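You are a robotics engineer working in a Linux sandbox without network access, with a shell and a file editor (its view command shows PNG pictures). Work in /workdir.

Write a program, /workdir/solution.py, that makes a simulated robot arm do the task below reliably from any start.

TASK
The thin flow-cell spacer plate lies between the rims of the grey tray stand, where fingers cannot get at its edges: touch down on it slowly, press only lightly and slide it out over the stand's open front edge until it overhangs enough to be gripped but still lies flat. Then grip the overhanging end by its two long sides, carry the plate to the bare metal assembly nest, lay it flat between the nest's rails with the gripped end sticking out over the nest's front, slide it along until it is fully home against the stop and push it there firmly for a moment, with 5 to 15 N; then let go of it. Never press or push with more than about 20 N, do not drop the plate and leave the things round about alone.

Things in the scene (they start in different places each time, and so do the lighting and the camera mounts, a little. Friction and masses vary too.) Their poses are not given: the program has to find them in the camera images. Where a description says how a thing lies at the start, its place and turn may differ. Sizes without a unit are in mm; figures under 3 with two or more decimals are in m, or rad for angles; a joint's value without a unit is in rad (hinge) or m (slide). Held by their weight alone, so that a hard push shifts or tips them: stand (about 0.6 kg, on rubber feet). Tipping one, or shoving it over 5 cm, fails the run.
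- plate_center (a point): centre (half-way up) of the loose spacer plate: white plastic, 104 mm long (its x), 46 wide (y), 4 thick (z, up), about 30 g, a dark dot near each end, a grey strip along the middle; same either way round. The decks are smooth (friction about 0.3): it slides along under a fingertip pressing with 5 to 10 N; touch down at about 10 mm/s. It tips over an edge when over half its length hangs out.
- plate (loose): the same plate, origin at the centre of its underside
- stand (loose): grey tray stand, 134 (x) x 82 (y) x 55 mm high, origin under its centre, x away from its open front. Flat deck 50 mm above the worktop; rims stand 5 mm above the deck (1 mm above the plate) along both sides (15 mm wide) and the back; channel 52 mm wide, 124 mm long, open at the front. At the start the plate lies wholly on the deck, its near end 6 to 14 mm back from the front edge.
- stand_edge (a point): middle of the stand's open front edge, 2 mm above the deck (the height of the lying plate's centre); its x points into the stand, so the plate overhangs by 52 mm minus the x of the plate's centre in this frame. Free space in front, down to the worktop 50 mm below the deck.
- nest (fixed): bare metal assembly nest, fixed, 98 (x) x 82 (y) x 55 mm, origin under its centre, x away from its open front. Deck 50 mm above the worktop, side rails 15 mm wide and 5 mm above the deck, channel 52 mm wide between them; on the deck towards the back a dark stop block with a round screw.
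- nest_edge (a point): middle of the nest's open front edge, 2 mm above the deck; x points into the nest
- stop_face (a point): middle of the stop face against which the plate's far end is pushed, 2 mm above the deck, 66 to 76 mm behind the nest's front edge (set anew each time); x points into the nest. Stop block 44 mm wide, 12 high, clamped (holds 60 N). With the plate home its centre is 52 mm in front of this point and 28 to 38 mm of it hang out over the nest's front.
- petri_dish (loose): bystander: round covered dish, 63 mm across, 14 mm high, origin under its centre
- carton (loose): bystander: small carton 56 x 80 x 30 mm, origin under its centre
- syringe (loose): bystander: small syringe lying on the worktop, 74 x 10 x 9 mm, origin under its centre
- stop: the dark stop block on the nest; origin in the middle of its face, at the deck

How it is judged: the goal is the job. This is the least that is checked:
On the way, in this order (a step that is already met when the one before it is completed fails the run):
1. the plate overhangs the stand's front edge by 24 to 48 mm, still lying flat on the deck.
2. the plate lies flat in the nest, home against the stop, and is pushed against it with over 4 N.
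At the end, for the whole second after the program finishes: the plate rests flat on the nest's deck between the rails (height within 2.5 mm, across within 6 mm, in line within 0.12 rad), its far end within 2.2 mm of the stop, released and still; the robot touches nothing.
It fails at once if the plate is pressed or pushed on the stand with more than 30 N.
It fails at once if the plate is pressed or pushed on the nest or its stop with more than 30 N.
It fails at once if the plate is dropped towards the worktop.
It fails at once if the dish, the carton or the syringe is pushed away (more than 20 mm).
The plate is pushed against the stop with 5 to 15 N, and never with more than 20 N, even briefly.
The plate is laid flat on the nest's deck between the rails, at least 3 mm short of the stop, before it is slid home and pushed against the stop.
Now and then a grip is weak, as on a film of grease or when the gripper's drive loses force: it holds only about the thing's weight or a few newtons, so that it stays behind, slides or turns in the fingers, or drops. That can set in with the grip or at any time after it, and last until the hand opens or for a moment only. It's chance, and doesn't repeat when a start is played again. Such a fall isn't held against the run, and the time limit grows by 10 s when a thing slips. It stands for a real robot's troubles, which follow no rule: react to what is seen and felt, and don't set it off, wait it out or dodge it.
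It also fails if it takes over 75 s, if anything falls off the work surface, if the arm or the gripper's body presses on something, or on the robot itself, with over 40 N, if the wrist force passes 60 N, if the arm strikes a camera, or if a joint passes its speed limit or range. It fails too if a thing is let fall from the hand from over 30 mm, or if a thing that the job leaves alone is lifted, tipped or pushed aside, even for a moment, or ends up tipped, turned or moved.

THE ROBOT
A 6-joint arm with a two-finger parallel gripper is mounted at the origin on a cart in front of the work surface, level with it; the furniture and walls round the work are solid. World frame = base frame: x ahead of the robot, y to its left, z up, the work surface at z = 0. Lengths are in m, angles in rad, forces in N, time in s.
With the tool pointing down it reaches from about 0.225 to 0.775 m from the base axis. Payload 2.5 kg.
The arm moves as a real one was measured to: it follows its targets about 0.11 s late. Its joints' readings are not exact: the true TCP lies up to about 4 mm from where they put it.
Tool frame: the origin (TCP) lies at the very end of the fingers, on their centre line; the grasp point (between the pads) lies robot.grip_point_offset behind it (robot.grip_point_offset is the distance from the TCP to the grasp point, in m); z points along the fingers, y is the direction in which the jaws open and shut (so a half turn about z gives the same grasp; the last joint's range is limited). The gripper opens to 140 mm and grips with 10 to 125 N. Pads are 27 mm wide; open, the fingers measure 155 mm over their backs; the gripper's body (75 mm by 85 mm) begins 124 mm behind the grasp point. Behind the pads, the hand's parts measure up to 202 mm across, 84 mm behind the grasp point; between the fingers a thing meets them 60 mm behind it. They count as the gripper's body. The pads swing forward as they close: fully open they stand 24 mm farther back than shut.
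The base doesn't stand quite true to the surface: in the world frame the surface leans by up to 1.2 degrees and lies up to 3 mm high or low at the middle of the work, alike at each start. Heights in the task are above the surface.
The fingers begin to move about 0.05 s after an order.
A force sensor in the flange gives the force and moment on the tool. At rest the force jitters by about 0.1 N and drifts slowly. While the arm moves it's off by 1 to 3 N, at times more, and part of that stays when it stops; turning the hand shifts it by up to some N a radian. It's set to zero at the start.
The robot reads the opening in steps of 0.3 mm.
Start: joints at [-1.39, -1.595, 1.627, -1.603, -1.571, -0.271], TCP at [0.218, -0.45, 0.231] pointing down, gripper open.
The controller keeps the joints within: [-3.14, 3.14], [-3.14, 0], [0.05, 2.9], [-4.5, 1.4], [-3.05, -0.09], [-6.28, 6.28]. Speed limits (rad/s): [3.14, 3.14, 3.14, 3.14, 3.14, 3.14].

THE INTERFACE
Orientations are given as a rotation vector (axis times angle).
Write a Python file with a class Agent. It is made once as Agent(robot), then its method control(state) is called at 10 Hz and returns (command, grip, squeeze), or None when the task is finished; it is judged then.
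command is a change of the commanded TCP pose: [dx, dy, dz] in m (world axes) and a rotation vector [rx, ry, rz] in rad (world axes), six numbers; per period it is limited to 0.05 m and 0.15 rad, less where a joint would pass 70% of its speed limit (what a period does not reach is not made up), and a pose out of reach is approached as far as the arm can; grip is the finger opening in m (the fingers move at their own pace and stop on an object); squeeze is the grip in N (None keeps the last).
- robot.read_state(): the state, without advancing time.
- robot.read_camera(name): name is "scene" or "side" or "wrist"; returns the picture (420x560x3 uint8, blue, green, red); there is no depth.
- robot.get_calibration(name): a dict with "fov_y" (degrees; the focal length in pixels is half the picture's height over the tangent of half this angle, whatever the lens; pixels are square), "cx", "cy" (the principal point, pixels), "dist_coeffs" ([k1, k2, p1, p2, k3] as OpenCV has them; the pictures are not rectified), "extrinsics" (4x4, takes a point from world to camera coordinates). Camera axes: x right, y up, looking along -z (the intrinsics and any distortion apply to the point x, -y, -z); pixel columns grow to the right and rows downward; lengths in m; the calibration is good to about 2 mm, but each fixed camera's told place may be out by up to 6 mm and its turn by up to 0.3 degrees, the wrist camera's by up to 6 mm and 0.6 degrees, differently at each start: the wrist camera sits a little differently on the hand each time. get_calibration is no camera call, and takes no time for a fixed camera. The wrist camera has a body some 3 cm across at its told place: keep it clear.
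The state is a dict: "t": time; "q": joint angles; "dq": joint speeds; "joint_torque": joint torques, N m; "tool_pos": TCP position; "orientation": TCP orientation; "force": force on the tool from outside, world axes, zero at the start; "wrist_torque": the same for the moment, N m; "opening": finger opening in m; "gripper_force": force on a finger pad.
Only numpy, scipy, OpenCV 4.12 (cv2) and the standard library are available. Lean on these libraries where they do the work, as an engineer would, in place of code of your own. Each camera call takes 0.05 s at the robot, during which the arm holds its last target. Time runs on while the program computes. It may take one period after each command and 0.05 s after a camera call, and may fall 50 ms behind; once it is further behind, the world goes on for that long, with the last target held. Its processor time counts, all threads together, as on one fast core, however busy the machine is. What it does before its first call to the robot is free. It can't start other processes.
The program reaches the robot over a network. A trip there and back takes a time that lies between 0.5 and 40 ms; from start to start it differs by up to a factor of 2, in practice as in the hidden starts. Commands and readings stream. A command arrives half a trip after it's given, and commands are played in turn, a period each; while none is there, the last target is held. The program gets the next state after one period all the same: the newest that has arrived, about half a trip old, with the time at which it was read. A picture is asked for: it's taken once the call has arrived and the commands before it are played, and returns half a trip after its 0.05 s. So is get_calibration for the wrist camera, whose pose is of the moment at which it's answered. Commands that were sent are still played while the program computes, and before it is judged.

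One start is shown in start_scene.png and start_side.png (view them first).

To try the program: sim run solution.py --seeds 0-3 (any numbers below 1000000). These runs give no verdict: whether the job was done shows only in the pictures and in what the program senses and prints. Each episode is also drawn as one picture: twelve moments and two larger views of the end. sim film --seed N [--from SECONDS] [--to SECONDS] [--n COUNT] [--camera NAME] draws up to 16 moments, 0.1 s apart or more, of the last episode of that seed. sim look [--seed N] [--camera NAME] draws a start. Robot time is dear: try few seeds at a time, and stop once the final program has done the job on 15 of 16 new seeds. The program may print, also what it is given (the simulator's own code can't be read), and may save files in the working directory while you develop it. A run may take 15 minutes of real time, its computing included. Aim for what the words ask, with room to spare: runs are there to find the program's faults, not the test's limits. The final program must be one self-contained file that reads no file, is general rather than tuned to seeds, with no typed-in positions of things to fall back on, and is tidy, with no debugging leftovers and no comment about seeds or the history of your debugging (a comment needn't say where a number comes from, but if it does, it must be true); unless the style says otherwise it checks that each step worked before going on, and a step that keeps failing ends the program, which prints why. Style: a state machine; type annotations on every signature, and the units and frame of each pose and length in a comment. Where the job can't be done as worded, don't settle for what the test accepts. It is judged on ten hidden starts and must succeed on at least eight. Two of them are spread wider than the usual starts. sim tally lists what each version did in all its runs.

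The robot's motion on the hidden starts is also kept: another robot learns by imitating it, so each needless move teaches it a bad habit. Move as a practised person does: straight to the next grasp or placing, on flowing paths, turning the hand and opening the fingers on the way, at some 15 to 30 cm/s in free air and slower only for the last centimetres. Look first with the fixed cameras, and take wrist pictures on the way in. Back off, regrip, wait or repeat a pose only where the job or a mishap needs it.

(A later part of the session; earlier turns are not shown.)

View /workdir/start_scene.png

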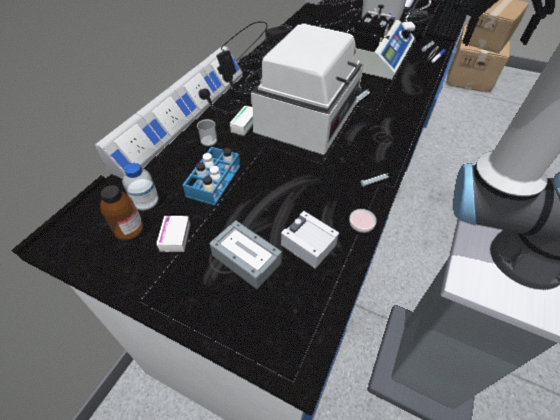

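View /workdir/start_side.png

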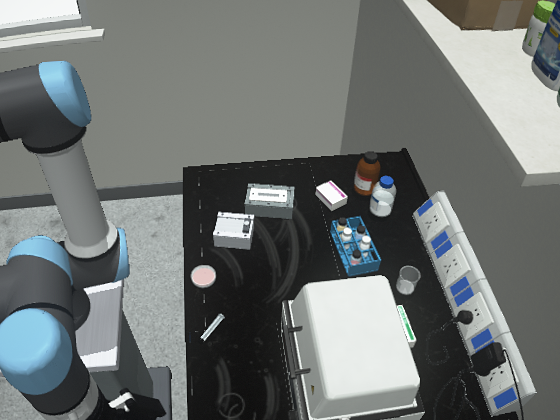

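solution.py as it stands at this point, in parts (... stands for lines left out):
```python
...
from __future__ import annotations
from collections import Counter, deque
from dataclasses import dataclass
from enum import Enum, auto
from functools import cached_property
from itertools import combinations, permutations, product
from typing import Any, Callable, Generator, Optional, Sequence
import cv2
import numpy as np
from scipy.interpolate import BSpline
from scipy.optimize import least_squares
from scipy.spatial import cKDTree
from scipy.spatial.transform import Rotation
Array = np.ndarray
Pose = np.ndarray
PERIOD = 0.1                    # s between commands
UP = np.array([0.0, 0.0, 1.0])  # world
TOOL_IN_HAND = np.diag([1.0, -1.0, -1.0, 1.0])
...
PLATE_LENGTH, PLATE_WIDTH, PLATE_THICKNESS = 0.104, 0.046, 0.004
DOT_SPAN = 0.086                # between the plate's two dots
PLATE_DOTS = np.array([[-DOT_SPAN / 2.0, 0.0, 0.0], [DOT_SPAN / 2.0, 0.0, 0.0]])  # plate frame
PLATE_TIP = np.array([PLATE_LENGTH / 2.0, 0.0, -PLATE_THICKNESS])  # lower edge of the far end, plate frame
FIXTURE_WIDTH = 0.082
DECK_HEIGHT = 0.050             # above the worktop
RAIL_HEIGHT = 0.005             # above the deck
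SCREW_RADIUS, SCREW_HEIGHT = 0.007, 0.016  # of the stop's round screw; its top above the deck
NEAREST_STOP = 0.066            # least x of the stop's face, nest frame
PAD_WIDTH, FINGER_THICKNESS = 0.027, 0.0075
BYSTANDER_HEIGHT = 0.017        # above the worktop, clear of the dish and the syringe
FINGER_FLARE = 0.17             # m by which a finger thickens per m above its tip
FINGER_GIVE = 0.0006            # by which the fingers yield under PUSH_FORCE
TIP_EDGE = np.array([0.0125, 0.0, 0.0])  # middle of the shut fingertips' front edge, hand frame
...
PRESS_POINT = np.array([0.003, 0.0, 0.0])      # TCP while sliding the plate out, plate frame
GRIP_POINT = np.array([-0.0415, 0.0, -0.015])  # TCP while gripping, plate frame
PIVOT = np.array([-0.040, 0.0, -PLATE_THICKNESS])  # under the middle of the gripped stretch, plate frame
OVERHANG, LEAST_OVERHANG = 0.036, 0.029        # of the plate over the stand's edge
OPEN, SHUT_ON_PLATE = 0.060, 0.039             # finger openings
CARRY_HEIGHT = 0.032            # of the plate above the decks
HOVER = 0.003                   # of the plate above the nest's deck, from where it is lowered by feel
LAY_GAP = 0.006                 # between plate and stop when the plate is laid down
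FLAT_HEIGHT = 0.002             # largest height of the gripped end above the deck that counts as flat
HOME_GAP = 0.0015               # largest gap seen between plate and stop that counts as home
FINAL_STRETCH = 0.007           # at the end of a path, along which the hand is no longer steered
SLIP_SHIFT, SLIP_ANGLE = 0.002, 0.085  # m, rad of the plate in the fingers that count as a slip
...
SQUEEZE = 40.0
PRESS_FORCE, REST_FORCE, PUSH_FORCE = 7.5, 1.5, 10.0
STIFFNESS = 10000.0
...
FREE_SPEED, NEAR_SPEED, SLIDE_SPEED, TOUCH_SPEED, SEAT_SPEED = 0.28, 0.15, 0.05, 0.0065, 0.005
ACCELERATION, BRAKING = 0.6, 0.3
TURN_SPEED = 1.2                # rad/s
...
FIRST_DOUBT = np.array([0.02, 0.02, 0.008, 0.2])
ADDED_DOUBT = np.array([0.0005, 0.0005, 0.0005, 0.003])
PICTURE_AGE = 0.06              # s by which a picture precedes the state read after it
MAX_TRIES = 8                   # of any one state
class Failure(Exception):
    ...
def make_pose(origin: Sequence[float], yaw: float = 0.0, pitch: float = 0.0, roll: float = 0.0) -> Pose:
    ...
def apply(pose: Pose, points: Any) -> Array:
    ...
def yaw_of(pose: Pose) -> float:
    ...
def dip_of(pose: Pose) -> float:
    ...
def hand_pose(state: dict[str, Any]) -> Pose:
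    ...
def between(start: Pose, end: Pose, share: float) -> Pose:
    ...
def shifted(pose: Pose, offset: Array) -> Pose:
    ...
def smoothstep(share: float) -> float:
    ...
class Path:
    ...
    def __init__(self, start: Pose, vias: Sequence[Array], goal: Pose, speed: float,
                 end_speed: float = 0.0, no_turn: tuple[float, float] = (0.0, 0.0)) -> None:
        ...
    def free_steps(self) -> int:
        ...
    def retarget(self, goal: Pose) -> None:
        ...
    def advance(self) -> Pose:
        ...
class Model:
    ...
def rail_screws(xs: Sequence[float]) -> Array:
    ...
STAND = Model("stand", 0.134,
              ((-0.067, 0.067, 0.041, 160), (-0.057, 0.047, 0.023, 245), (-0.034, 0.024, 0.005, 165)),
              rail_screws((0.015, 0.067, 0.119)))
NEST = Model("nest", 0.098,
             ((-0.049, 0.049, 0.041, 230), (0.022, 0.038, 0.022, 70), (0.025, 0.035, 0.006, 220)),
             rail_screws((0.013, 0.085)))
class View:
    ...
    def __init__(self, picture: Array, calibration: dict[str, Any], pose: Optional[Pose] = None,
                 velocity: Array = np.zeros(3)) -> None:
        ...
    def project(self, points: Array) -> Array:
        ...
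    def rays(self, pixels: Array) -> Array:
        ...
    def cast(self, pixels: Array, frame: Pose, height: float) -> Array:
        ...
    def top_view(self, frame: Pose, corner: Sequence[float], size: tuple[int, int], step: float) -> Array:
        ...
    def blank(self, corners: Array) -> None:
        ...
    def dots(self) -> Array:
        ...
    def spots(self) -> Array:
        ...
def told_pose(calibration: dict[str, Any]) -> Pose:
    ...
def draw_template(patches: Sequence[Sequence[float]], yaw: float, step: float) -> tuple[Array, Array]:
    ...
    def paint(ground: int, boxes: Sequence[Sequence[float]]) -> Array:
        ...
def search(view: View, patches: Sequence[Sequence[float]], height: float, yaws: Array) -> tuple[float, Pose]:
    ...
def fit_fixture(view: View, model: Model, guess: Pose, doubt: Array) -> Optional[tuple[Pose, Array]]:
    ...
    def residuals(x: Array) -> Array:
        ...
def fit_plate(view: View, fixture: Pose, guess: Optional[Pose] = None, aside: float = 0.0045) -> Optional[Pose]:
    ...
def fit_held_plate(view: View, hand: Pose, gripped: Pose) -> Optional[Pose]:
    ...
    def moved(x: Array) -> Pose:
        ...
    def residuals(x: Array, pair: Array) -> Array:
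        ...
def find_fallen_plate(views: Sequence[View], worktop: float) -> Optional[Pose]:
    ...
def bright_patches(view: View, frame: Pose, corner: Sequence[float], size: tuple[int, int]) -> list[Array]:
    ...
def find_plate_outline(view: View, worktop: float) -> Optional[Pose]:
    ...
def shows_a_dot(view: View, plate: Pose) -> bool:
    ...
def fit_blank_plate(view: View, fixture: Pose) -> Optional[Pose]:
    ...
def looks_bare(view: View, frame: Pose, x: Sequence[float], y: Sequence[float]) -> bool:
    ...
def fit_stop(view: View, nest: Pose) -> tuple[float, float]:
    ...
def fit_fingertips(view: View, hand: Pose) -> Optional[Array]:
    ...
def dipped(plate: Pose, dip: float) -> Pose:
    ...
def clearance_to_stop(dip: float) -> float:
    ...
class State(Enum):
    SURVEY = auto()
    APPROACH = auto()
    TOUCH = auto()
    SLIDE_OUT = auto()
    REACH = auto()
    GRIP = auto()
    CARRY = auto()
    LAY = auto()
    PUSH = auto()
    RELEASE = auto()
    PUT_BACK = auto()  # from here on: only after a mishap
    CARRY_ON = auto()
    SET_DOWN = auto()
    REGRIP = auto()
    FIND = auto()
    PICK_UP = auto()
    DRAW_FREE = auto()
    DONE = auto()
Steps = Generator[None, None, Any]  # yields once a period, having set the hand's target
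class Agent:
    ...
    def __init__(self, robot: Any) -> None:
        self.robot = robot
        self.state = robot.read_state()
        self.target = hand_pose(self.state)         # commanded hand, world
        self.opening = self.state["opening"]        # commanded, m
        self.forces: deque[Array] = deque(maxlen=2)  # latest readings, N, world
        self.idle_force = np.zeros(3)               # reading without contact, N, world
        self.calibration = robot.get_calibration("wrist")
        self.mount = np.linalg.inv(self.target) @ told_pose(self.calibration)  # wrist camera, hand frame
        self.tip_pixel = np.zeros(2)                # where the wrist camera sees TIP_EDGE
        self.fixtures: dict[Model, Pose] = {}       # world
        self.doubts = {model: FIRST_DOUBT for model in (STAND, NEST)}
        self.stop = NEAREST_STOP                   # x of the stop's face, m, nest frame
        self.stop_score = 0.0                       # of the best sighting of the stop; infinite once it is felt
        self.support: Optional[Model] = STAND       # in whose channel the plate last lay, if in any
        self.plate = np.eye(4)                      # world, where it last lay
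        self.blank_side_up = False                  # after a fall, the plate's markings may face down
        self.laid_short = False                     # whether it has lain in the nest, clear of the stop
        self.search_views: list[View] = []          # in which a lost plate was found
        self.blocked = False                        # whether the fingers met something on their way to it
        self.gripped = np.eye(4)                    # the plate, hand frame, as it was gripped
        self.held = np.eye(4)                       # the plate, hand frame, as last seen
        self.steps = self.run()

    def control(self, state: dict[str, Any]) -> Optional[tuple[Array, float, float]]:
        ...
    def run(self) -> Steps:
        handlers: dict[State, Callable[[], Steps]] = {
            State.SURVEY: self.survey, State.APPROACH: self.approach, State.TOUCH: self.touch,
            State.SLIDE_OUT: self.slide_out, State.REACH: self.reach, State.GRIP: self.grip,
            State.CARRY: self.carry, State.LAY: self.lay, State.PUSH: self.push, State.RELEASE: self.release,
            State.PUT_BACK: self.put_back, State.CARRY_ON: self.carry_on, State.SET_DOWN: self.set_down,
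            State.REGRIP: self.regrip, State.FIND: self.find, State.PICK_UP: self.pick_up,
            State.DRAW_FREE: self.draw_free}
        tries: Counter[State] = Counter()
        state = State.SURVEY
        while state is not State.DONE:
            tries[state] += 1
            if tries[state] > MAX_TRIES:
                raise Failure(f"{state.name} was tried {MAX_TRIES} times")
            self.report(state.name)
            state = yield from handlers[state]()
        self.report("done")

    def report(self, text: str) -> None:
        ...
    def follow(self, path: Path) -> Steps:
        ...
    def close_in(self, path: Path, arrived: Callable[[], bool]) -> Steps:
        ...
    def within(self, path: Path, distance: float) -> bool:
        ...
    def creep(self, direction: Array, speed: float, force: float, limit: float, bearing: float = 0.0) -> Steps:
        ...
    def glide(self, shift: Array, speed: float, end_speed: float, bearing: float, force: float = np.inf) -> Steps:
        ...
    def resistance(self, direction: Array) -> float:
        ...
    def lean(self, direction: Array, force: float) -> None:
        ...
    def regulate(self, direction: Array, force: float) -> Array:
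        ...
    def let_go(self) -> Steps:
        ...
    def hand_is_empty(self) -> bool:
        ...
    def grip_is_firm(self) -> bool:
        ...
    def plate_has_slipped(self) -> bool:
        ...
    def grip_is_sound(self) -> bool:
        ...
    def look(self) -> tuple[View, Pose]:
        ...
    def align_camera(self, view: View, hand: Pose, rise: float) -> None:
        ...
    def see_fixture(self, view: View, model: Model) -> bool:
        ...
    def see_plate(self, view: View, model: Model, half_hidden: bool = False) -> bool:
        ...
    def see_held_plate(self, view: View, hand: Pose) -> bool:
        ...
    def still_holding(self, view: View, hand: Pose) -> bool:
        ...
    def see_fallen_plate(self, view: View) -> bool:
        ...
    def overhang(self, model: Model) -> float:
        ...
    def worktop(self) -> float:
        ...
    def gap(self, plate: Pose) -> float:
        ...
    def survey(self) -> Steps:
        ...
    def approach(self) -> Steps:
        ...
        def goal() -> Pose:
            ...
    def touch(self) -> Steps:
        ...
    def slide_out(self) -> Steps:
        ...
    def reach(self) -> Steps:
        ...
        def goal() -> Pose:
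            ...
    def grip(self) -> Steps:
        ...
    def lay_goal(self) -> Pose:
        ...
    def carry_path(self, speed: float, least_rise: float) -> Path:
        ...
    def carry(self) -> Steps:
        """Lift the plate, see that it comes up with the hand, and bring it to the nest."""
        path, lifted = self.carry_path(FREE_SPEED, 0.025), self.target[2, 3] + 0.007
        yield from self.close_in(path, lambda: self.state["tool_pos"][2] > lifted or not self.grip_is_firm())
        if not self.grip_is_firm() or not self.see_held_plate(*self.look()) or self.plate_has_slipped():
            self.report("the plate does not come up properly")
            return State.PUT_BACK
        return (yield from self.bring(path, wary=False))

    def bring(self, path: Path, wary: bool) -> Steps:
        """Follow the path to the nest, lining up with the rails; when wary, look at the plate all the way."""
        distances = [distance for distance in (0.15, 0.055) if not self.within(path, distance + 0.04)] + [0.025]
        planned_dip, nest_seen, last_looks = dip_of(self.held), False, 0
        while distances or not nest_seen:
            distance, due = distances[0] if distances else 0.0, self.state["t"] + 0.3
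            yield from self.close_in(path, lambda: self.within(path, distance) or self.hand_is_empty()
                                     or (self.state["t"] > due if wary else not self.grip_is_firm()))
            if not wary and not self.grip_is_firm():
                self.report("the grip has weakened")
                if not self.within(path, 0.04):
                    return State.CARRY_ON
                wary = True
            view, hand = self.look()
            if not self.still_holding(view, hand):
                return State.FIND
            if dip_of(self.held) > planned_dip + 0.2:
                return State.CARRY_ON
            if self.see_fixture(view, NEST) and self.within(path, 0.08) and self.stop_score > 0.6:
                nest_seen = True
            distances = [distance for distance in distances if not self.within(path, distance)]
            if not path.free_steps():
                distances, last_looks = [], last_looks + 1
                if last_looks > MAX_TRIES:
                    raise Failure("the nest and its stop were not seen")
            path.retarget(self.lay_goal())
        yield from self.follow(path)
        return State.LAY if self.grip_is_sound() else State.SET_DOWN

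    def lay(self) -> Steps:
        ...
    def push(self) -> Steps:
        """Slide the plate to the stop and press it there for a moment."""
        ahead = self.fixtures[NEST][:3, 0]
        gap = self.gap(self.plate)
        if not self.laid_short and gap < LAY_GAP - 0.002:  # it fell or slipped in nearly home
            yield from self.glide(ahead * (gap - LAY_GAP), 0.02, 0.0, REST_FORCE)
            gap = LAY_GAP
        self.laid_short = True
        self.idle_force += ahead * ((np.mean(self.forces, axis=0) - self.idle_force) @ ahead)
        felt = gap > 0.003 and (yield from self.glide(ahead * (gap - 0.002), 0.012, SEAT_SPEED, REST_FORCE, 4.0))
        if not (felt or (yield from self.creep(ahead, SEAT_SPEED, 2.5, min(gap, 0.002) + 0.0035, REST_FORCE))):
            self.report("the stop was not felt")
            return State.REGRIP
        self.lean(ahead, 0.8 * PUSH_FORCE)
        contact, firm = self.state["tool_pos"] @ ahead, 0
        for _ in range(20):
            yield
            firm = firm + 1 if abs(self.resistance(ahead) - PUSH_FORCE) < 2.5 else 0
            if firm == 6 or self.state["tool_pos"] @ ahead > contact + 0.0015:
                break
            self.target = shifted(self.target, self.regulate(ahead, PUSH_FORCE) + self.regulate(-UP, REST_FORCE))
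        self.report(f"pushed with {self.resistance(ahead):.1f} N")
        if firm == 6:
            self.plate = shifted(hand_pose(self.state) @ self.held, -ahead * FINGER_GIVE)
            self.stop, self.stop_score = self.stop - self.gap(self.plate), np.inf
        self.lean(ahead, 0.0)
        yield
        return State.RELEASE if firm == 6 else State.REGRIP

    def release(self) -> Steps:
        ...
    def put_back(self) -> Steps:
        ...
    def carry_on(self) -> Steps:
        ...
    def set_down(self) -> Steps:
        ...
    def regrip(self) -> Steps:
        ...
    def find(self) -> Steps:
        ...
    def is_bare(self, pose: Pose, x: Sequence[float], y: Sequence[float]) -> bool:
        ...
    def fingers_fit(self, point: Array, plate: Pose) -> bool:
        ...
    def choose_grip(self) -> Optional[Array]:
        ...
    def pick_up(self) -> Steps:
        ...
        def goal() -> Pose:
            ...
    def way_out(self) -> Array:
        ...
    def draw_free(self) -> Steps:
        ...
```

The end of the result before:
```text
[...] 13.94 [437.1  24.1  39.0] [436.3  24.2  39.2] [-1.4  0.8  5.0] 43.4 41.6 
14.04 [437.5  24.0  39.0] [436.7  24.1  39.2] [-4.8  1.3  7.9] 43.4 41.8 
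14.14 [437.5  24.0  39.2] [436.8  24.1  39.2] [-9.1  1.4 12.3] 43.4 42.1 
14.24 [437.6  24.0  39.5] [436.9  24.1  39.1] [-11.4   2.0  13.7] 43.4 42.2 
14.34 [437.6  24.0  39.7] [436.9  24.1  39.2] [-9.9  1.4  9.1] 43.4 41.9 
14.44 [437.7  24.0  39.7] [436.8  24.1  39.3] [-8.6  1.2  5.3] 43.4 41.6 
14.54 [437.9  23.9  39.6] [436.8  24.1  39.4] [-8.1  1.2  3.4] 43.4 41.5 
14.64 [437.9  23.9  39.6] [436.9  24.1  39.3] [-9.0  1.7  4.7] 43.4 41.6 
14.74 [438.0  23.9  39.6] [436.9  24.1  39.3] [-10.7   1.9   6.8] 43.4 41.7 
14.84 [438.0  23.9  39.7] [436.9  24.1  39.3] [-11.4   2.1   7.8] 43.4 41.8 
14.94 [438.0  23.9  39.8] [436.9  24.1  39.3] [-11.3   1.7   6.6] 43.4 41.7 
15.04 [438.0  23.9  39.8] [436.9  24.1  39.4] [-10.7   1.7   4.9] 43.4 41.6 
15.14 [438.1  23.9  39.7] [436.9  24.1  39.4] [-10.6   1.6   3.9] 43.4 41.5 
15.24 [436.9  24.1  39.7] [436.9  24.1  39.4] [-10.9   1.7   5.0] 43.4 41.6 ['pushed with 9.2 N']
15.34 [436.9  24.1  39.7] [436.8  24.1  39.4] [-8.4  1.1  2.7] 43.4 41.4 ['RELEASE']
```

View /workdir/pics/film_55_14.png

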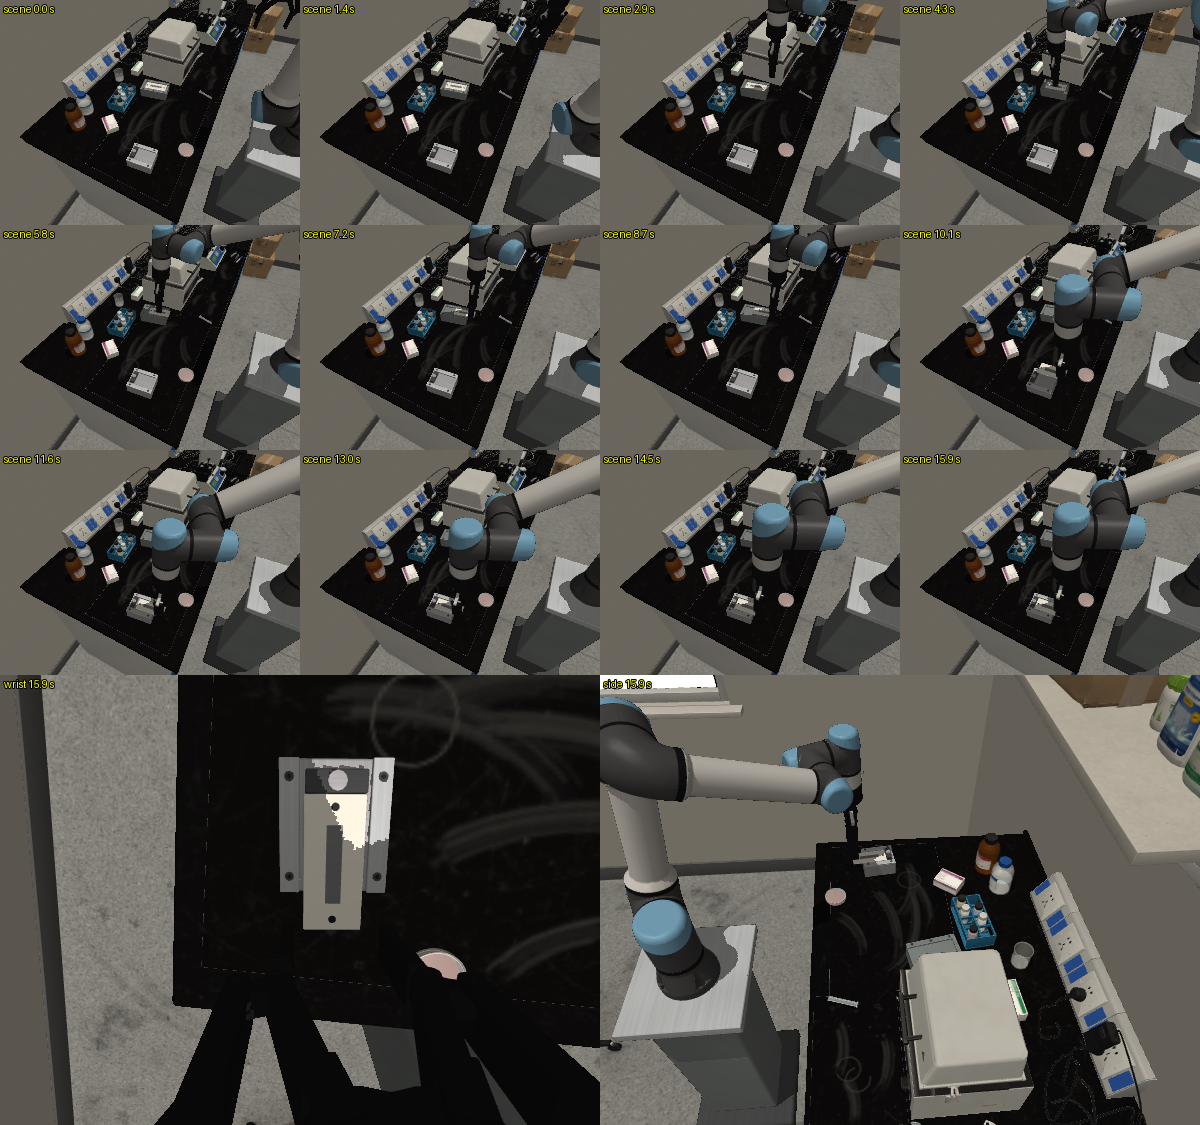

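```bash
cd /workdir; python3 - <<'E'
s=open('solution.py').read()
def sub(a,b):
    global s
    assert a in s,a
    s=s.replace(a,b)
sub("State.LAY if self.grip_is_sound() else State.SET_DOWN","State.LAY if self.grip_is_sound() and not wary else State.SET_DOWN")
sub("NEAREST_STOP                   # x","NEAREST_STOP                    # x")
sub("for model in (STAND, NEST)}\n","for model in (STAND, NEST)}  # in their poses, m and rad\n")
open('solution.py','w').write(s)
E
sed -n '1,454p' solution.py; sed -n '760,905p' solution.py; awk 'length>120' solution.py
```

```text
"""Slide the spacer plate off its stand, carry it to the nest and push it home.

Units are m, rad, N and s. Frames:
  world    the robot's base frame, z up.
  hand     origin at the TCP, x along the tool's x, z up along the fingers.
  fixture  stand or nest: origin in the middle of the deck's open front edge,
           x into the channel, z up.
  plate    origin in the middle of the top face, x away from the gripped end.
  camera   as OpenCV has it: x right, y down, z ahead.
A Pose is a 4x4 matrix that takes points from the frame it is named after to
the frame given in its comment.
"""
from __future__ import annotations

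from collections import Counter, deque
from dataclasses import dataclass
from enum import Enum, auto
from functools import cached_property
from itertools import combinations, permutations, product
from typing import Any, Callable, Generator, Optional, Sequence

import cv2
import numpy as np
from scipy.interpolate import BSpline
from scipy.optimize import least_squares
from scipy.spatial import cKDTree
from scipy.spatial.transform import Rotation

Array = np.ndarray
Pose = np.ndarray

PERIOD = 0.1                    # s between commands
UP = np.array([0.0, 0.0, 1.0])  # world
TOOL_IN_HAND = np.diag([1.0, -1.0, -1.0, 1.0])

# The parts, m.
PLATE_LENGTH, PLATE_WIDTH, PLATE_THICKNESS = 0.104, 0.046, 0.004
DOT_SPAN = 0.086                # between the plate's two dots
PLATE_DOTS = np.array([[-DOT_SPAN / 2.0, 0.0, 0.0], [DOT_SPAN / 2.0, 0.0, 0.0]])  # plate frame
PLATE_TIP = np.array([PLATE_LENGTH / 2.0, 0.0, -PLATE_THICKNESS])  # lower edge of the far end, plate frame
FIXTURE_WIDTH = 0.082
DECK_HEIGHT = 0.050             # above the worktop
RAIL_HEIGHT = 0.005             # above the deck
SCREW_RADIUS, SCREW_HEIGHT = 0.007, 0.016  # of the stop's round screw; its top above the deck
NEAREST_STOP = 0.066            # least x of the stop's face, nest frame
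PAD_WIDTH, FINGER_THICKNESS = 0.027, 0.0075
BYSTANDER_HEIGHT = 0.017        # above the worktop, clear of the dish and the syringe
FINGER_FLARE = 0.17             # m by which a finger thickens per m above its tip
FINGER_GIVE = 0.0006            # by which the fingers yield under PUSH_FORCE
TIP_EDGE = np.array([0.0125, 0.0, 0.0])  # middle of the shut fingertips' front edge, hand frame

# The job, m.
PRESS_POINT = np.array([0.003, 0.0, 0.0])      # TCP while sliding the plate out, plate frame
GRIP_POINT = np.array([-0.0415, 0.0, -0.015])  # TCP while gripping, plate frame
PIVOT = np.array([-0.040, 0.0, -PLATE_THICKNESS])  # under the middle of the gripped stretch, plate frame
OVERHANG, LEAST_OVERHANG = 0.036, 0.029        # of the plate over the stand's edge
OPEN, SHUT_ON_PLATE = 0.060, 0.039             # finger openings
CARRY_HEIGHT = 0.032            # of the plate above the decks
HOVER = 0.003                   # of the plate above the nest's deck, from where it is lowered by feel
LAY_GAP = 0.006                 # between plate and stop when the plate is laid down
FLAT_HEIGHT = 0.002             # largest height of the gripped end above the deck that counts as flat
HOME_GAP = 0.0015               # largest gap seen between plate and stop that counts as home
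FINAL_STRETCH = 0.007           # at the end of a path, along which the hand is no longer steered
SLIP_SHIFT, SLIP_ANGLE = 0.002, 0.085  # m, rad of the plate in the fingers that count as a slip

# Forces, N, and the arm's stiffness in contact, N/m.
SQUEEZE = 40.0
PRESS_FORCE, REST_FORCE, PUSH_FORCE = 7.5, 1.5, 10.0
STIFFNESS = 10000.0

# Speeds, m/s, and their rates of change, m/s^2.
FREE_SPEED, NEAR_SPEED, SLIDE_SPEED, TOUCH_SPEED, SEAT_SPEED = 0.28, 0.15, 0.05, 0.0065, 0.005
ACCELERATION, BRAKING = 0.6, 0.3
TURN_SPEED = 1.2                # rad/s

# Doubt in a fixture's x, y, z (m) and yaw (rad): after the survey, and added from picture to picture.
FIRST_DOUBT = np.array([0.02, 0.02, 0.008, 0.2])
ADDED_DOUBT = np.array([0.0005, 0.0005, 0.0005, 0.003])

PICTURE_AGE = 0.06              # s by which a picture precedes the state read after it
MAX_TRIES = 8                   # of any one state


class Failure(Exception):
    """The job cannot go on; the message says why."""


# ---------------------------------------------------------------- geometry

def make_pose(origin: Sequence[float], yaw: float = 0.0, pitch: float = 0.0, roll: float = 0.0) -> Pose:
    """Pose from an origin (m) and angles (rad) in the parent frame; pitch > 0 dips the x axis."""
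    pose = np.eye(4)
    pose[:3, :3] = Rotation.from_euler("ZYX", [yaw, pitch, roll]).as_matrix()
    pose[:3, 3] = origin
    return pose


def apply(pose: Pose, points: Any) -> Array:
    """Points (m) taken from the pose's own frame to its parent frame."""
    return np.asarray(points) @ pose[:3, :3].T + pose[:3, 3]


def yaw_of(pose: Pose) -> float:
    """Heading (rad) of the pose's x axis in its parent frame."""
    return float(np.arctan2(pose[1, 0], pose[0, 0]))


def dip_of(pose: Pose) -> float:
    """Angle (rad) by which the pose's x axis points below the level of its parent frame."""
    return float(np.arctan2(-pose[2, 0], pose[2, 2]))


def hand_pose(state: dict[str, Any]) -> Pose:
    """The measured hand in the world."""
    tool = np.eye(4)
    tool[:3, :3] = Rotation.from_rotvec(state["orientation"]).as_matrix()
    tool[:3, 3] = state["tool_pos"]
    return tool @ TOOL_IN_HAND


def between(start: Pose, end: Pose, share: float) -> Pose:
    """The pose that lies the given share of the way from start to end, in their parent frame."""
    turn = Rotation.from_matrix(end[:3, :3] @ start[:3, :3].T).as_rotvec()
    pose = np.eye(4)
    pose[:3, :3] = Rotation.from_rotvec(share * turn).as_matrix() @ start[:3, :3]
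    pose[:3, 3] = start[:3, 3] + share * (end[:3, 3] - start[:3, 3])
    return pose


def shifted(pose: Pose, offset: Array) -> Pose:
    """The pose moved by an offset (m) given in its parent frame."""
    return make_pose(offset) @ pose


def smoothstep(share: float) -> float:
    share = min(max(share, 0.0), 1.0)
    return share * share * (3.0 - 2.0 * share)


class Path:
    """A flowing move of the hand, one world pose per period, whose goal may be corrected under way."""

    def __init__(self, start: Pose, vias: Sequence[Array], goal: Pose, speed: float,
                 end_speed: float = 0.0, no_turn: tuple[float, float] = (0.0, 0.0)) -> None:
        """Poses and the corner points `vias` (m) are in the world; speeds are in m/s.

        `no_turn` gives the stretches (m) at the start and at the end along which the hand does not turn.
        """
        corners = np.array([start[:3, 3], *vias, goal[:3, 3]])
        corners = corners[np.r_[True, np.linalg.norm(np.diff(corners, axis=0), axis=1) > 1e-6]]
        self.last, self.goal = start, goal
        self.poses: deque[Pose] = deque()
        if len(corners) == 1:
            self.poses.append(goal.copy())
            return
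        degree = min(2, len(corners) - 1)
        knots = np.pad(np.linspace(0.0, 1.0, len(corners) - degree + 1), degree, mode="edge")
        points = BSpline(knots, corners, degree)(np.linspace(0.0, 1.0, 200))
        legs = np.diff(points, axis=0)
        lengths = np.maximum(np.linalg.norm(legs, axis=1), 1e-9)
        way = np.r_[0.0, np.cumsum(lengths)]
        bend = np.linalg.norm(np.diff(legs / lengths[:, None], axis=0), axis=1) / lengths[1:]
        limits = np.r_[0.0, np.minimum(speed, np.sqrt(ACCELERATION / (bend + 1e-9))), end_speed]
        first, last = min(no_turn[0], 0.5 * way[-1]), max(way[-1] - no_turn[1], 0.75 * way[-1])  # m along the way
        angle = Rotation.from_matrix(goal[:3, :3] @ start[:3, :3].T).magnitude()
        turning = (way >= first) & (way <= last)
        limits[turning] = np.minimum(limits[turning], TURN_SPEED * (last - first) / (1.5 * angle + 1e-9))
        apart = way[:, None] - way
        speeds = np.sqrt(np.min(limits ** 2 + 2.0 * np.maximum(ACCELERATION * apart, -BRAKING * apart), axis=1))
        times = np.r_[0.0, np.cumsum(2.0 * lengths / (speeds[:-1] + speeds[1:]))]
        for time in np.linspace(0.0, times[-1], int(np.ceil(times[-1] / PERIOD)) + 1)[1:]:
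            pose = between(start, goal, smoothstep((np.interp(time, times, way) - first) / (last - first)))
            pose[:3, 3] = [np.interp(time, times, axis) for axis in points.T]
            self.poses.append(pose)

    def free_steps(self) -> int:
        """How many poses are left before the final stretch."""
        return sum(np.linalg.norm(pose[:3, 3] - self.goal[:3, 3]) > FINAL_STRETCH for pose in self.poses)

    def retarget(self, goal: Pose) -> None:
        """Bend the path towards a new goal (world), so that it is lined up before the final stretch."""
        offset = goal[:3, 3] - self.goal[:3, 3]
        turn = Rotation.from_matrix(goal[:3, :3] @ self.goal[:3, :3].T).as_rotvec()
        needed = max(np.sqrt(4.0 * np.linalg.norm(offset) / ACCELERATION), np.linalg.norm(turn) / 0.6) / PERIOD
        free = self.free_steps()
        level = self.poses[free - 1] if free else self.last
        for _ in range(int(needed) - free):
            self.poses.insert(free, level.copy())
        for index, pose in enumerate(self.poses, 1):
            share = smoothstep(index / max(free, int(needed), 1))
            pose[:3, 3] += share * offset
            pose[:3, :3] = Rotation.from_rotvec(share * turn).as_matrix() @ pose[:3, :3]
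        self.goal = goal

    def advance(self) -> Pose:
        """The hand (world) for the next period."""
        self.last = self.poses.popleft()
        return self.last


# ---------------------------------------------------------------- vision

@dataclass(frozen=True, eq=False)
class Model:
    """What a fixture looks like from above."""
    name: str
    length: float                                # m along its x
    patches: tuple[tuple[float, ...], ...]       # x from, x to, half width (m, about its centre), grey
    screws: Array                                # m, fixture frame


def rail_screws(xs: Sequence[float]) -> Array:
    """The screws on both rails at the given x (m, fixture frame)."""
    return np.array([[x, y, RAIL_HEIGHT] for x in xs for y in (-0.0335, 0.0335)])


STAND = Model("stand", 0.134,
              ((-0.067, 0.067, 0.041, 160), (-0.057, 0.047, 0.023, 245), (-0.034, 0.024, 0.005, 165)),
              rail_screws((0.015, 0.067, 0.119)))
NEST = Model("nest", 0.098,
             ((-0.049, 0.049, 0.041, 230), (0.022, 0.038, 0.022, 70), (0.025, 0.035, 0.006, 220)),
             rail_screws((0.013, 0.085)))


class View:
    """A grey picture with its lens and the camera's pose in the world."""

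    def __init__(self, picture: Array, calibration: dict[str, Any], pose: Optional[Pose] = None,
                 velocity: Array = np.zeros(3)) -> None:
        self.velocity = velocity  # of the camera, m/s, world
        self.grey = cv2.cvtColor(picture, cv2.COLOR_BGR2GRAY)
        focal = picture.shape[0] / 2.0 / np.tan(np.radians(calibration["fov_y"]) / 2.0)
        self.lens = np.array([[focal, 0.0, calibration["cx"]], [0.0, focal, calibration["cy"]], [0.0, 0.0, 1.0]])
        self.distortion = np.asarray(calibration["dist_coeffs"], float)
        self.pose = told_pose(calibration) if pose is None else pose

    def project(self, points: Array) -> Array:
        """Pixels of world points (m)."""
        local = apply(np.linalg.inv(self.pose), points).reshape(-1, 3)
        return cv2.projectPoints(local, np.zeros(3), np.zeros(3), self.lens, self.distortion)[0][:, 0]

    def rays(self, pixels: Array) -> Array:
        """Unit vectors (world) from the camera through the pixels."""
        if len(pixels) == 0:
            return np.empty((0, 3))
        rays = cv2.undistortPoints(np.reshape(pixels, (-1, 1, 2)), self.lens, self.distortion)[:, 0]
        rays = np.c_[rays, np.ones(len(rays))] @ self.pose[:3, :3].T
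        return rays / np.linalg.norm(rays, axis=1, keepdims=True)

    def cast(self, pixels: Array, frame: Pose, height: float) -> Array:
        """Where the pixels' rays meet the plane z = height (m) of a frame (world pose), in that frame."""
        origin = apply(np.linalg.inv(frame), self.pose[:3, 3])
        rays = self.rays(pixels) @ frame[:3, :3]
        return origin + rays * ((height - origin[2]) / rays[:, 2:])

    def top_view(self, frame: Pose, corner: Sequence[float], size: tuple[int, int], step: float) -> Array:
        """The picture resampled on a grid in a frame (world pose): columns along x, rows along y.

        The grid starts at `corner` (m, in that frame) and has `size` cells of `step` m.
        """
        grid = np.array([[step, 0.0, corner[0]], [0.0, step, corner[1]], [0.0, 0.0, corner[2]], [0.0, 0.0, 1.0]])
        to_camera = (np.linalg.inv(self.pose) @ frame @ grid)[:3]
        maps = cv2.initUndistortRectifyMap(self.lens, self.distortion, np.linalg.inv(to_camera), np.eye(3),
                                           size, cv2.CV_32FC1)
        return cv2.remap(self.grey, *maps, cv2.INTER_LINEAR).astype(np.float32)

    def blank(self, corners: Array) -> None:
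        """Paint out the polygon with these world corners (m)."""
        cv2.fillConvexPoly(self.grey, np.round(self.project(corners)).astype(np.int32), 20)

    @property
    def dots(self) -> Array:
        """Pixels of the spots."""
        return self.spots[:, :2]

    @cached_property
    def spots(self) -> Array:
        """Small dark round spots on something bright: column, row and the doubt in them, in pixels.

        The doubt grows where the edge of a shadow crosses a spot.
        """
        smooth = cv2.GaussianBlur(self.grey, (0, 0), 0.7)
        kernel = cv2.getStructuringElement(cv2.MORPH_ELLIPSE, (13, 13))
        ground = cv2.morphologyEx(smooth, cv2.MORPH_CLOSE, kernel).astype(np.float32)
        contrast = (1.0 - smooth / np.maximum(ground, 1.0)) * (ground > 55)
        blurred = cv2.GaussianBlur(contrast, (0, 0), 1.3)
        peaks = (blurred > 0.11) & (blurred == cv2.dilate(blurred, np.ones((7, 7), np.uint8)))
        reach, found = 7, []
        for row, column in np.argwhere(peaks[reach:-reach, reach:-reach]):
            window = np.s_[row:row + 2 * reach + 1, column:column + 2 * reach + 1]
            weights = contrast[window] - 0.5 * contrast[window][reach, reach]
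            labels = cv2.connectedComponents((weights > 0).astype(np.uint8), connectivity=4)[1]
            spot = (labels == labels[reach, reach]).astype(np.uint8)
            _, _, width, height = cv2.boundingRect(spot)
            if spot.sum() < 7 or max(width, height) > min(12, 2 * min(width, height)):
                continue
            rim = cv2.dilate(spot, np.ones((3, 3), np.uint8)) > spot
            if smooth[window][rim].min() > smooth[window][reach, reach] + 6.0:
                moments = cv2.moments(weights * spot)
                under = ground[window][rim]
                found.append((column + moments["m10"] / moments["m00"], row + moments["m01"] / moments["m00"],
                              0.12 + 2.5 * (1.0 - under.min() / under.max())))
< truncated lines 303-319 >
...anvas = np.full((size * fine, size * fine), ground, np.uint8)
        for near, far, half, grey in boxes:
            box = np.array([[near, -half], [far, -half], [far, half], [near, half]]) @ turn.T
            cv2.fillConvexPoly(canvas, np.round((box / step + size / 2) * fine - 0.5).astype(np.int32), grey)
        return cv2.resize(canvas, (size, size), interpolation=cv2.INTER_AREA).astype(np.float32)

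    outline = (-half_length - border, half_length + border, half_width + border, 1)
    return paint(40, patches), paint(0, [outline])


def search(view: View, patches: Sequence[Sequence[float]], height: float, yaws: Array) -> tuple[float, Pose]:
    """Best match within the arm's reach for a part whose top is `height` m up: score, centre in the world."""
    step, corner = 0.003, np.array([0.22, -0.32, height])  # m, world
    top = view.top_view(np.eye(4), corner, (210, 310), step)
    best = (-1.0, np.eye(4))
    for yaw in yaws:
        template, mask = draw_template(patches, yaw, step)
        scores = cv2.matchTemplate(top, template, cv2.TM_CCOEFF_NORMED, mask=mask)
        _, score, _, cell = cv2.minMaxLoc(np.where(np.abs(scores) <= 1.0, scores, 0.0))
        if score > best[0]:
            best = (score, make_pose(corner + np.r_[np.add(cell, (len(template) - 1) / 2) * step, 0.0], yaw))
    return best


def fit_fixture(view: View, model: Model, guess: Pose, doubt: Array) -> Optional[tuple[Pose, Array]]:
    """Improve a guess at the fixture (world) with the screws seen near it; None if too few are.

    `doubt` is the guess's standard deviation in x, y, z (m, fixture frame) and yaw (rad); the new one
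    is returned with the pose. The fit also allows for a slight tilt and for the picture's timing.
    """
    pixels = view.dots
    seen = view.cast(pixels, guess, RAIL_HEIGHT) @ [1.0, 1j, 0.0]
    screws = model.screws @ [1.0, 1j, 0.0]
    near = [np.flatnonzero(np.abs(seen - screw) < 0.035) for screw in screws]
    best: tuple[int, float, list[int], list[int]] = (0, 0.0, [], [])
    for first, second in combinations(range(len(screws)), 2):
        for a in near[first]:
            for b in near[second]:
                turn = (seen[b] - seen[a]) / (screws[second] - screws[first])
                if abs(abs(turn) - 1.0) < 0.07 and abs(np.angle(turn)) < 0.4:
                    misses = np.abs((seen[a] + turn * (screws - screws[first]))[:, None] - seen)
                    hits = np.flatnonzero(misses.min(axis=1) < 0.002)
                    best = max(best, (len(hits), -misses.min(axis=1)[hits].sum(),
                                      list(hits), list(misses.argmin(axis=1)[hits])))
    count, _, hits, matches = best
    if count < 3:
        return None
    spots, priors = view.spots[matches], np.r_[doubt, 0.008, 0.008, 0.006]

    def residuals(x: Array) -> Array:
        x = x * priors
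        points = apply(guess @ make_pose(x[:3], *x[3:6]), model.screws[hits]) + x[6] * view.velocity
        return np.r_[((view.project(points) - spots[:, :2]) / spots[:, 2:]).ravel(), x / priors]

    start = least_squares(residuals, np.zeros(7), method="lm", max_nfev=50).x
    fit = least_squares(residuals, start, loss="soft_l1", f_scale=1.5, ftol=1e-3, max_nfev=10)
    if np.sum(np.linalg.norm(fit.fun[:-7].reshape(-1, 2), axis=1) < 4.0) < 3:
        return None
    x = fit.x * priors
    pose = guess @ make_pose(x[:3], *x[3:6])
    return make_pose(pose[:3, 3], yaw_of(pose)), (np.sqrt(np.diag(np.linalg.inv(fit.jac.T @ fit.jac))) * priors)[:4]


def fit_plate(view: View, fixture: Pose, guess: Optional[Pose] = None, aside: float = 0.0045) -> Optional[Pose]:
    """The plate in the world, from its dots, lying in the channel of the fixture (world).

    The dots may be up to `aside` m off the middle. While the fingers hide the near dot,
    the far one will do, if a guess (world) says where to look.
    """
    seen = view.cast(view.dots, fixture, PLATE_THICKNESS)
    seen = seen[(np.abs(seen[:, 1]) < aside) & (seen[:, 0] > -0.06) & (seen[:, 0] < 0.12)]
    pairs = [(abs(np.linalg.norm(far - near) - DOT_SPAN), near, far)
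             for near, far in permutations(seen, 2) if far[0] > near[0]]
    error, near, far = min(pairs, key=lambda pair: pair[0], default=(np.inf, None, None))
    if error < 0.002:
        return fixture @ make_pose((near + far) / 2.0, np.arctan2(*(far - near)[1::-1]))
    if guess is None or len(seen) == 0:
        return None
    guess = np.linalg.inv(fixture) @ guess
    offsets = seen - apply(guess, PLATE_DOTS[1])
    offset = offsets[np.linalg.norm(offsets, axis=1).argmin()]
    return fixture @ shifted(guess, offset) if -0.008 < offset[0] < 0.050 else None


def fit_held_plate(view: View, hand: Pose, gripped: Pose) -> Optional[Pose]:
    """The plate in the hand frame, given the hand (world) and the plate as it was gripped (hand frame).

    Between the pads it can only slide in their plane and turn about the line through them.
    """
    pixels = view.dots
    if len(pixels) < 2:
        return None

    def moved(x: Array) -> Pose:
        return gripped @ make_pose(PIVOT + [x[0], 0.0, x[1]], 0.0, x[2]) @ make_pose(-PIVOT)

    def residuals(x: Array, pair: Array) -> Array:
        misses = view.project(apply(hand @ moved(x), PLATE_DOTS)) - pixels[pair]
        return np.r_[misses.ravel() / 0.25, x / (0.01, 0.002, 1.0)]

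    slide, dip = (grid.reshape(-1, 1) for grid in np.mgrid[-0.03:0.024:0.001, -0.2:1.8:0.02])
    along, up = PLATE_DOTS[:, 0] - PIVOT[0], PLATE_THICKNESS
    x, z = slide + along * np.cos(dip) + up * np.sin(dip), up * np.cos(dip) - along * np.sin(dip)
    trials = apply(hand @ gripped, PIVOT + np.stack([x, np.zeros_like(x), z], axis=-1))
    misses, nearest = cKDTree(pixels).query(view.project(trials).reshape(-1, 2, 2))
    best = np.argmin((misses ** 2).sum(axis=1) + (slide[:, 0] / 0.02) ** 2 + dip[:, 0] ** 2)
    fit = least_squares(residuals, [slide[best, 0], 0.0, dip[best, 0]], args=(nearest[best],), method="lm", max_nfev=40)
    return moved(fit.x) if fit.cost < 25.0 else None


def find_fallen_plate(views: Sequence[View], worktop: float) -> Optional[Pose]:
    """The plate in the world wherever it lies, from its dots in two views; `worktop` is that surface's z (m).

    Its x points away from the robot. Its roll is not seen and is taken to be nil.
    """
    points = []
    origins = [view.pose[:3, 3] for view in views]
    for first, second in product(*(view.rays(view.dots) for view in views)):
        ranges = np.linalg.lstsq(np.c_[first, -second], origins[1] - origins[0], rcond=None)[0]
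        ends = np.array([origins[0] + ranges[0] * first, origins[1] + ranges[1] * second])
        if np.linalg.norm(ends[0] - ends[1]) < 0.0015 and -0.005 < ends[0, 2] - worktop < 0.1:
            points.append(ends.mean(axis=0))
    best: tuple[float, Optional[Pose]] = (100.0, None)
    for near, far in permutations(points, 2):
        along = far - near
        if abs(np.linalg.norm(along) - DOT_SPAN) > 0.003 or along[:2] @ near[:2] < 0.0:
            continue
        if max(near[2], far[2]) < worktop + PLATE_THICKNESS + 0.004:
            level = worktop + PLATE_THICKNESS
            near, far = views[1].cast(views[1].project(np.array([near, far])), np.eye(4), level)
            along = far - near
        plate = make_pose((near + far) / 2.0, np.arctan2(along[1], along[0]), -np.arcsin(along[2] / DOT_SPAN))
        face = views[1].top_view(plate, (-0.048, -0.018, 0.0), (49, 19), 0.002)
        whiteness = float(np.percentile(np.r_[face[:5], face[-5:]], 5))
        best = max(best, (whiteness, plate), key=lambda entry: entry[0])
    return best[1]
            plate = fit_blank_plate(view, self.fixtures[model])
        else:
            plate = fit_plate(view, self.fixtures[model], self.plate if half_hidden else None)
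        if plate is not None:
            self.plate, self.support = plate, model
        return plate is not None

    def see_held_plate(self, view: View, hand: Pose) -> bool:
        """Update the plate in the fingers; False if it is not seen there."""
        held = self.gripped if self.blank_side_up else fit_held_plate(view, hand, self.gripped)
        if held is None:
            return False
        change = np.linalg.inv(self.gripped) @ held
        along, _, up = np.abs(apply(change, PIVOT) - PIVOT)
        if abs(dip_of(change)) > SLIP_ANGLE or along > SLIP_SHIFT or up > 2.0 * SLIP_SHIFT:
            if not self.plate_has_slipped():
                self.report(f"the plate has slipped in the fingers and dips by {dip_of(change):.2f} rad")
            self.held = held
        return True

    def still_holding(self, view: View, hand: Pose) -> bool:
        """Update the plate in the fingers, by sight and by feel; False if it has fallen. `hand` is in the world."""
        in_sight = self.see_held_plate(view, hand)
        self.state = self.robot.read_state()
        if self.hand_is_empty() or (not in_sight and self.state["gripper_force"] < 0.2):
            self.report("the plate has fallen from the fingers")
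            return False
        if not in_sight:  # felt but not seen: it hangs down, edge-on to the camera
            self.held = dipped(self.gripped, np.pi / 2.0)
        return True

    def see_fallen_plate(self, view: View) -> bool:
        """Update the plate within the plane in which it is known to lie; False if it is not seen."""
        plate = fit_plate(view, self.plate @ make_pose([0.0, 0.0, -PLATE_THICKNESS]), aside=0.012)
        if plate is not None:
            self.plate = plate
        return plate is not None

    def overhang(self, model: Model) -> float:
        """How far the plate sticks out over a fixture's front edge, m."""
        return PLATE_LENGTH / 2.0 - apply(np.linalg.inv(self.fixtures[model]), self.plate[:3, 3])[0]

    def worktop(self) -> float:
        """World z of the worktop, m."""
        return self.fixtures[STAND][2, 3] - DECK_HEIGHT

    def gap(self, plate: Pose) -> float:
        """Distance (m) from the far end of the plate (world) to the stop."""
        return self.stop - apply(np.linalg.inv(self.fixtures[NEST]) @ plate, PLATE_TIP)[0]

    # ---- the job

    def survey(self) -> Steps:
        """Find stand and nest roughly with the fixed cameras."""
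        for camera in ("scene", "side"):
            view = View(self.robot.read_camera(camera), self.robot.get_calibration(camera))
            for model in (STAND, NEST):
                if model not in self.fixtures:
                    score, centre = search(view, model.patches, DECK_HEIGHT + RAIL_HEIGHT, np.linspace(-1.05, 1.05, 15))
                    if score < 0.6:
                        continue
                    self.fixtures[model] = centre @ make_pose([-model.length / 2.0, 0.0, -RAIL_HEIGHT])
                view.blank(apply(self.fixtures[model], model.screws[[0, 1, -1, -2]]))
            if len(self.fixtures) == 2:
                self.plate = self.fixtures[STAND] @ make_pose([0.010 + PLATE_LENGTH / 2.0, 0.0, PLATE_THICKNESS])
                return State.APPROACH
        yield
        return State.SURVEY

    def approach(self) -> Steps:
        """Swing in from the robot's side to just above the plate, shutting the fingers and looking on the way."""
        def goal() -> Pose:
            return make_pose(apply(self.plate, PRESS_POINT) + UP * 0.006, yaw_of(self.fixtures[STAND]))

        self.opening = 0.0
        end = goal()[:3, 3]
        drawn_in = end * (1.0 - 0.18 / np.linalg.norm(end[:2])) + UP * 0.12
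        path = Path(self.target, [drawn_in, end + UP * 0.07], goal(), FREE_SPEED, TOUCH_SPEED, (0.0, 0.12))
        seen = False
        for distance in (0.12, 0.035, 0.0, 0.0):
            yield from self.close_in(path, lambda: self.within(path, distance))
            view, hand = self.look()
            seen = self.see_plate(view, STAND, half_hidden=True) or seen
            tip = fit_fingertips(view, hand) if seen and self.within(path, 0.05) else None
            if tip is not None:
                # Until the plate is felt, its height as seen counts as much as its height as given.
                self.tip_pixel = tip
                self.align_camera(view, hand, (DECK_HEIGHT - self.fixtures[STAND][2, 3]) / 2.0)
            path.retarget(goal())
            if tip is not None:
                yield from self.follow(path)
                return State.TOUCH
        raise Failure("the plate and the fingertips were not seen over the stand")

    def touch(self) -> Steps:
        """Come down on the plate; the height at which it is felt fixes the camera's height on the hand."""
        if not (yield from self.creep(-UP, TOUCH_SPEED, 2.0, 0.016)):
            raise Failure("the plate was not felt where it was seen")
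        self.lean(-UP, 0.4 * PRESS_FORCE)
        yield
        view, hand = self.look()
        self.see_plate(view, STAND, half_hidden=True)
        self.align_camera(view, hand, hand[2, 3] - self.plate[2, 3])
        return State.SLIDE_OUT

    def slide_out(self) -> Steps:
        """Draw the plate out along the middle of the channel under a light, steady pressure."""
        stand = self.fixtures[STAND]
        along, across, _ = apply(np.linalg.inv(stand), self.plate[:3, 3])
        shift = stand[:3, :3] @ [PLATE_LENGTH / 2.0 - OVERHANG - along, -across, 0.0]
        self.lean(-UP, PRESS_FORCE)
        yield from self.glide(shift, SLIDE_SPEED, 0.0, PRESS_FORCE)
        yield
        self.plate = shifted(self.plate, shift)
        if not self.see_plate(self.look()[0], STAND, half_hidden=True):
            return State.FIND
        self.report(f"overhang {self.overhang(STAND) * 1e3:.1f} mm")
        return State.REACH if self.overhang(STAND) > LEAST_OVERHANG else State.SLIDE_OUT

    def reach(self) -> Steps:
        """Hop to the overhanging end, opening the fingers on the way."""
        def goal() -> Pose:
            return self.plate @ make_pose(GRIP_POINT)

        path = Path(self.target, [self.target[:3, 3] + UP * 0.014, goal()[:3, 3] + UP * 0.032], goal(), NEAR_SPEED)
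        yield from self.close_in(path, lambda: True)
        self.opening = OPEN
        yield from self.close_in(path, lambda: self.within(path, 0.034))
        if not self.see_plate(self.look()[0], STAND, half_hidden=True) or self.overhang(STAND) < LEAST_OVERHANG:
            return State.FIND
        path.retarget(goal())
        yield from self.follow(path)
        yield
        return State.GRIP

    def grip(self) -> Steps:
        """Take the plate by its long sides and note how it sits in the hand."""
        self.opening = SHUT_ON_PLATE
        for _ in range(6):
            yield
            if self.grip_is_firm():
                break
        else:
            self.report("the grip is not firm")
            return State.REGRIP
        view, hand = self.look()
        self.report(f"the plate lies {self.gap(self.plate) * 1e3:.1f} mm from the stop, {across * 1e3:.1f} mm off centre")
```

```bash
cd /workdir; python3 - <<'E'
s=open('solution.py').read()
def sub(a,b):
    global s
    assert a in s,a
    s=s.replace(a,b)
sub('''    if len(pixels) < 2:
        return None

    def moved''','''    if len(pixels) == 0:
        return None

    def moved''')
sub("return np.r_[misses.ravel() / 0.25, x / (0.01, 0.002, 1.0)]","return np.r_[(misses / (0.15 + view.spots[pair, 2:])).ravel(), x / (0.01, 0.002, 1.0)]")
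sub('''    misses, nearest = cKDTree(pixels).query(''','''    tree = cKDTree(pixels)
    misses, nearest = tree.query(''')
sub('''    return moved(fit.x) if fit.cost < 25.0 else None
''','''    if fit.cost < 25.0:
        return moved(fit.x)
    far_dot_miss = tree.query(view.project(apply(hand @ gripped, PLATE_DOTS[1]))[0])[0]  # pixels
    return gripped if far_dot_miss < 2.0 else None
''')
sub("        tries: Counter[State] = Counter()\n","")
s=s.replace("tries[state]","self.tries[state]")
sub("        self.steps = self.run()","        self.tries: Counter[State] = Counter()\n        self.steps = self.run()")
sub('''            return State.PUT_BACK
''','''            return State.CARRY_ON if self.grip_is_firm() and self.tries[State.PUT_BACK] >= 2 else State.PUT_BACK
''')
sub('''        yield
        return State.SURVEY''','''        self.report("not found: " + ", ".join(model.name for model in (STAND, NEST) if model not in self.fixtures))
        yield
        return State.SURVEY''')
sub('''        self.report(f"the plate lies {self.gap(self.plate) * 1e3:.1f} mm from the stop, {across * 1e3:.1f} mm off centre")
        return State.DONE if abs(self.gap(self.plate)) < HOME_GAP''','''        gap = self.gap(self.plate)
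        self.report(f"the plate lies {gap * 1e3:.1f} mm from the stop and {across * 1e3:.1f} mm off the middle")
        return State.DONE if abs(gap) < HOME_GAP''')
sub("A Pose is a 4x4 matrix that takes points from the frame it is named after to\nthe frame given in its comment.","A Pose is a 4x4 matrix that takes points from the frame it is named after to\nthe frame given in its comment.\n\nThe fixed cameras give rough places. The wrist camera refines them from the\nscrews on the rails and the dots on the plate, and is itself lined up on the\nfingertips and on the height at which the plate is felt.")
open('solution.py','w').write(s)
E
awk 'length>120' solution.py; cp solution.py final_a.py
f(){ sed -E 's/ +/ /g; s/peaks.*\{/{/; s/ s / /; s/printed://; s/seed [0-9]+ drawn, picture: .workdir.(.*)/\1@/' | grep -vE '^ [0-9.]+ (SURVEY|APPROACH|TOUCH|SLIDE_OUT|REACH|RELEASE)$' | tr '\n@' '|\n'; }
sim run solution.py --seeds 100-107 | f
```

```text
seed 100: ran (15.75 s, 0.27 of it while the program computed)| {'wrist_N': 18.66, 'joint_speed': 0.37}| | 6.9 overhang 34.8 mm| 8.1 GRIP| 8.3 CARRY| 10.5 LAY| 11.2 laid 5.4 mm short of the stop| 11.2 PUSH| 13.4 pushed with 9.4 N| 14.4 the plate lies -0.1 mm from the stop and -0.3 mm off the middle| 14.4 done|seed 101: ran (15.57 s, 0.26 of it while the program computed)| {'wrist_N': 10.5, 'joint_speed': 0.3}| | 6.6 overhang 34.7 mm| 7.8 GRIP| 8.0 CARRY| 10.2 LAY| 11.0 laid 6.2 mm short of the stop| 11.0 PUSH| 13.2 pushed with 9.3 N| 14.2 the plate lies -0.0 mm from the stop and -0.1 mm off the middle| 14.2 done|seed 102: ran (21.28 s, 0.26 of it while the program computed)| {'wrist_N': 14.03, 'joint_speed': 0.28}| | 7.0 overhang 35.0 mm| 8.3 GRIP| 8.5 CARRY| 9.3 the grip has weakened| 9.3 CARRY_ON| 9.5 the plate has slipped in the fingers and dips by 0.18 rad| 13.7 SET_DOWN| 15.9 REGRIP| 16.6 GRIP| 16.8 PUSH| 18.9 pushed with 9.0 N| 19.9 the plate lies -0.2 mm from the stop and 0.9 mm off the middle| 19.9 done|seed 103: ran (15.6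 s, 0.27 of it while the program computed)| {'wrist_N': 10.5, 'joint_speed': 0.22}| | 6.2 overhang 35.1 mm| 7.5 GRIP| 7.7 CARRY| 10.2 LAY| 11.0 laid 6.0 mm short of the stop| 11.0 PUSH| 13.2 pushed with 9.3 N| 14.2 the plate lies 0.0 mm from the stop and -0.6 mm off the middle| 14.2 done|seed 104: ran (16.56 s, 0.24 of it while the program computed)| {'wrist_N': 12.07, 'joint_speed': 0.29}| | 7.4 overhang 34.7 mm| 8.6 GRIP| 8.8 CARRY| 11.0 LAY| 11.8 laid 6.0 mm short of the stop| 11.8 PUSH| 14.2 pushed with 9.4 N| 15.2 the plate lies 0.1 mm from the stop and 0.2 mm off the middle| 15.2 done|seed 105: ran (16.75 s, 0.24 of it while the program computed)| {'wrist_N': 13.29, 'joint_speed': 0.28}| | 7.4 overhang 34.9 mm| 8.6 GRIP| 8.8 CARRY| 11.3 LAY| 12.1 laid 5.8 mm short of the stop| 12.1 PUSH| 14.4 pushed with 9.4 N| 15.4 the plate lies -0.0 mm from the stop and 0.1 mm off the middle| 15.4 done|seed 106: ran (15.86 s, 0.26 of it while the program computed)| {'wrist_N': 10.48, 'joint_speed': 0.25}| | 6.7 overhang 34.7 mm| 8.0 GRIP| 8.2 CARRY| 10.4 LAY| 11.3 laid 5.9 mm short of the stop| 11.3 PUSH| 13.5 pushed with 9.0 N| 14.5 the plate lies -0.0 mm from the stop and -0.5 mm off the middle| 14.5 done|seed 107: ran (16.21 s, 0.27 of it while the program computed)| {'wrist_N': 11.52, 'joint_speed': 0.31}| | 6.8 overhang 34.8 mm| 8.1 GRIP| 8.3 CARRY| 10.8 LAY| 11.6 laid 5.7 mm short of the stop| 11.6 PUSH| 13.8 pushed with 9.7 N| 14.8 the plate lies -0.1 mm from the stop and 0.6 mm off the middle| 14.8 done|pics/film_92_100.png
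|pics/film_92_101.png
|pics/film_92_102.png
|pics/film_92_103.png
|pics/film_92_104.png
|pics/film_92_105.png
|pics/film_92_106.png
|pics/film_92_107.png
|8 run|
```

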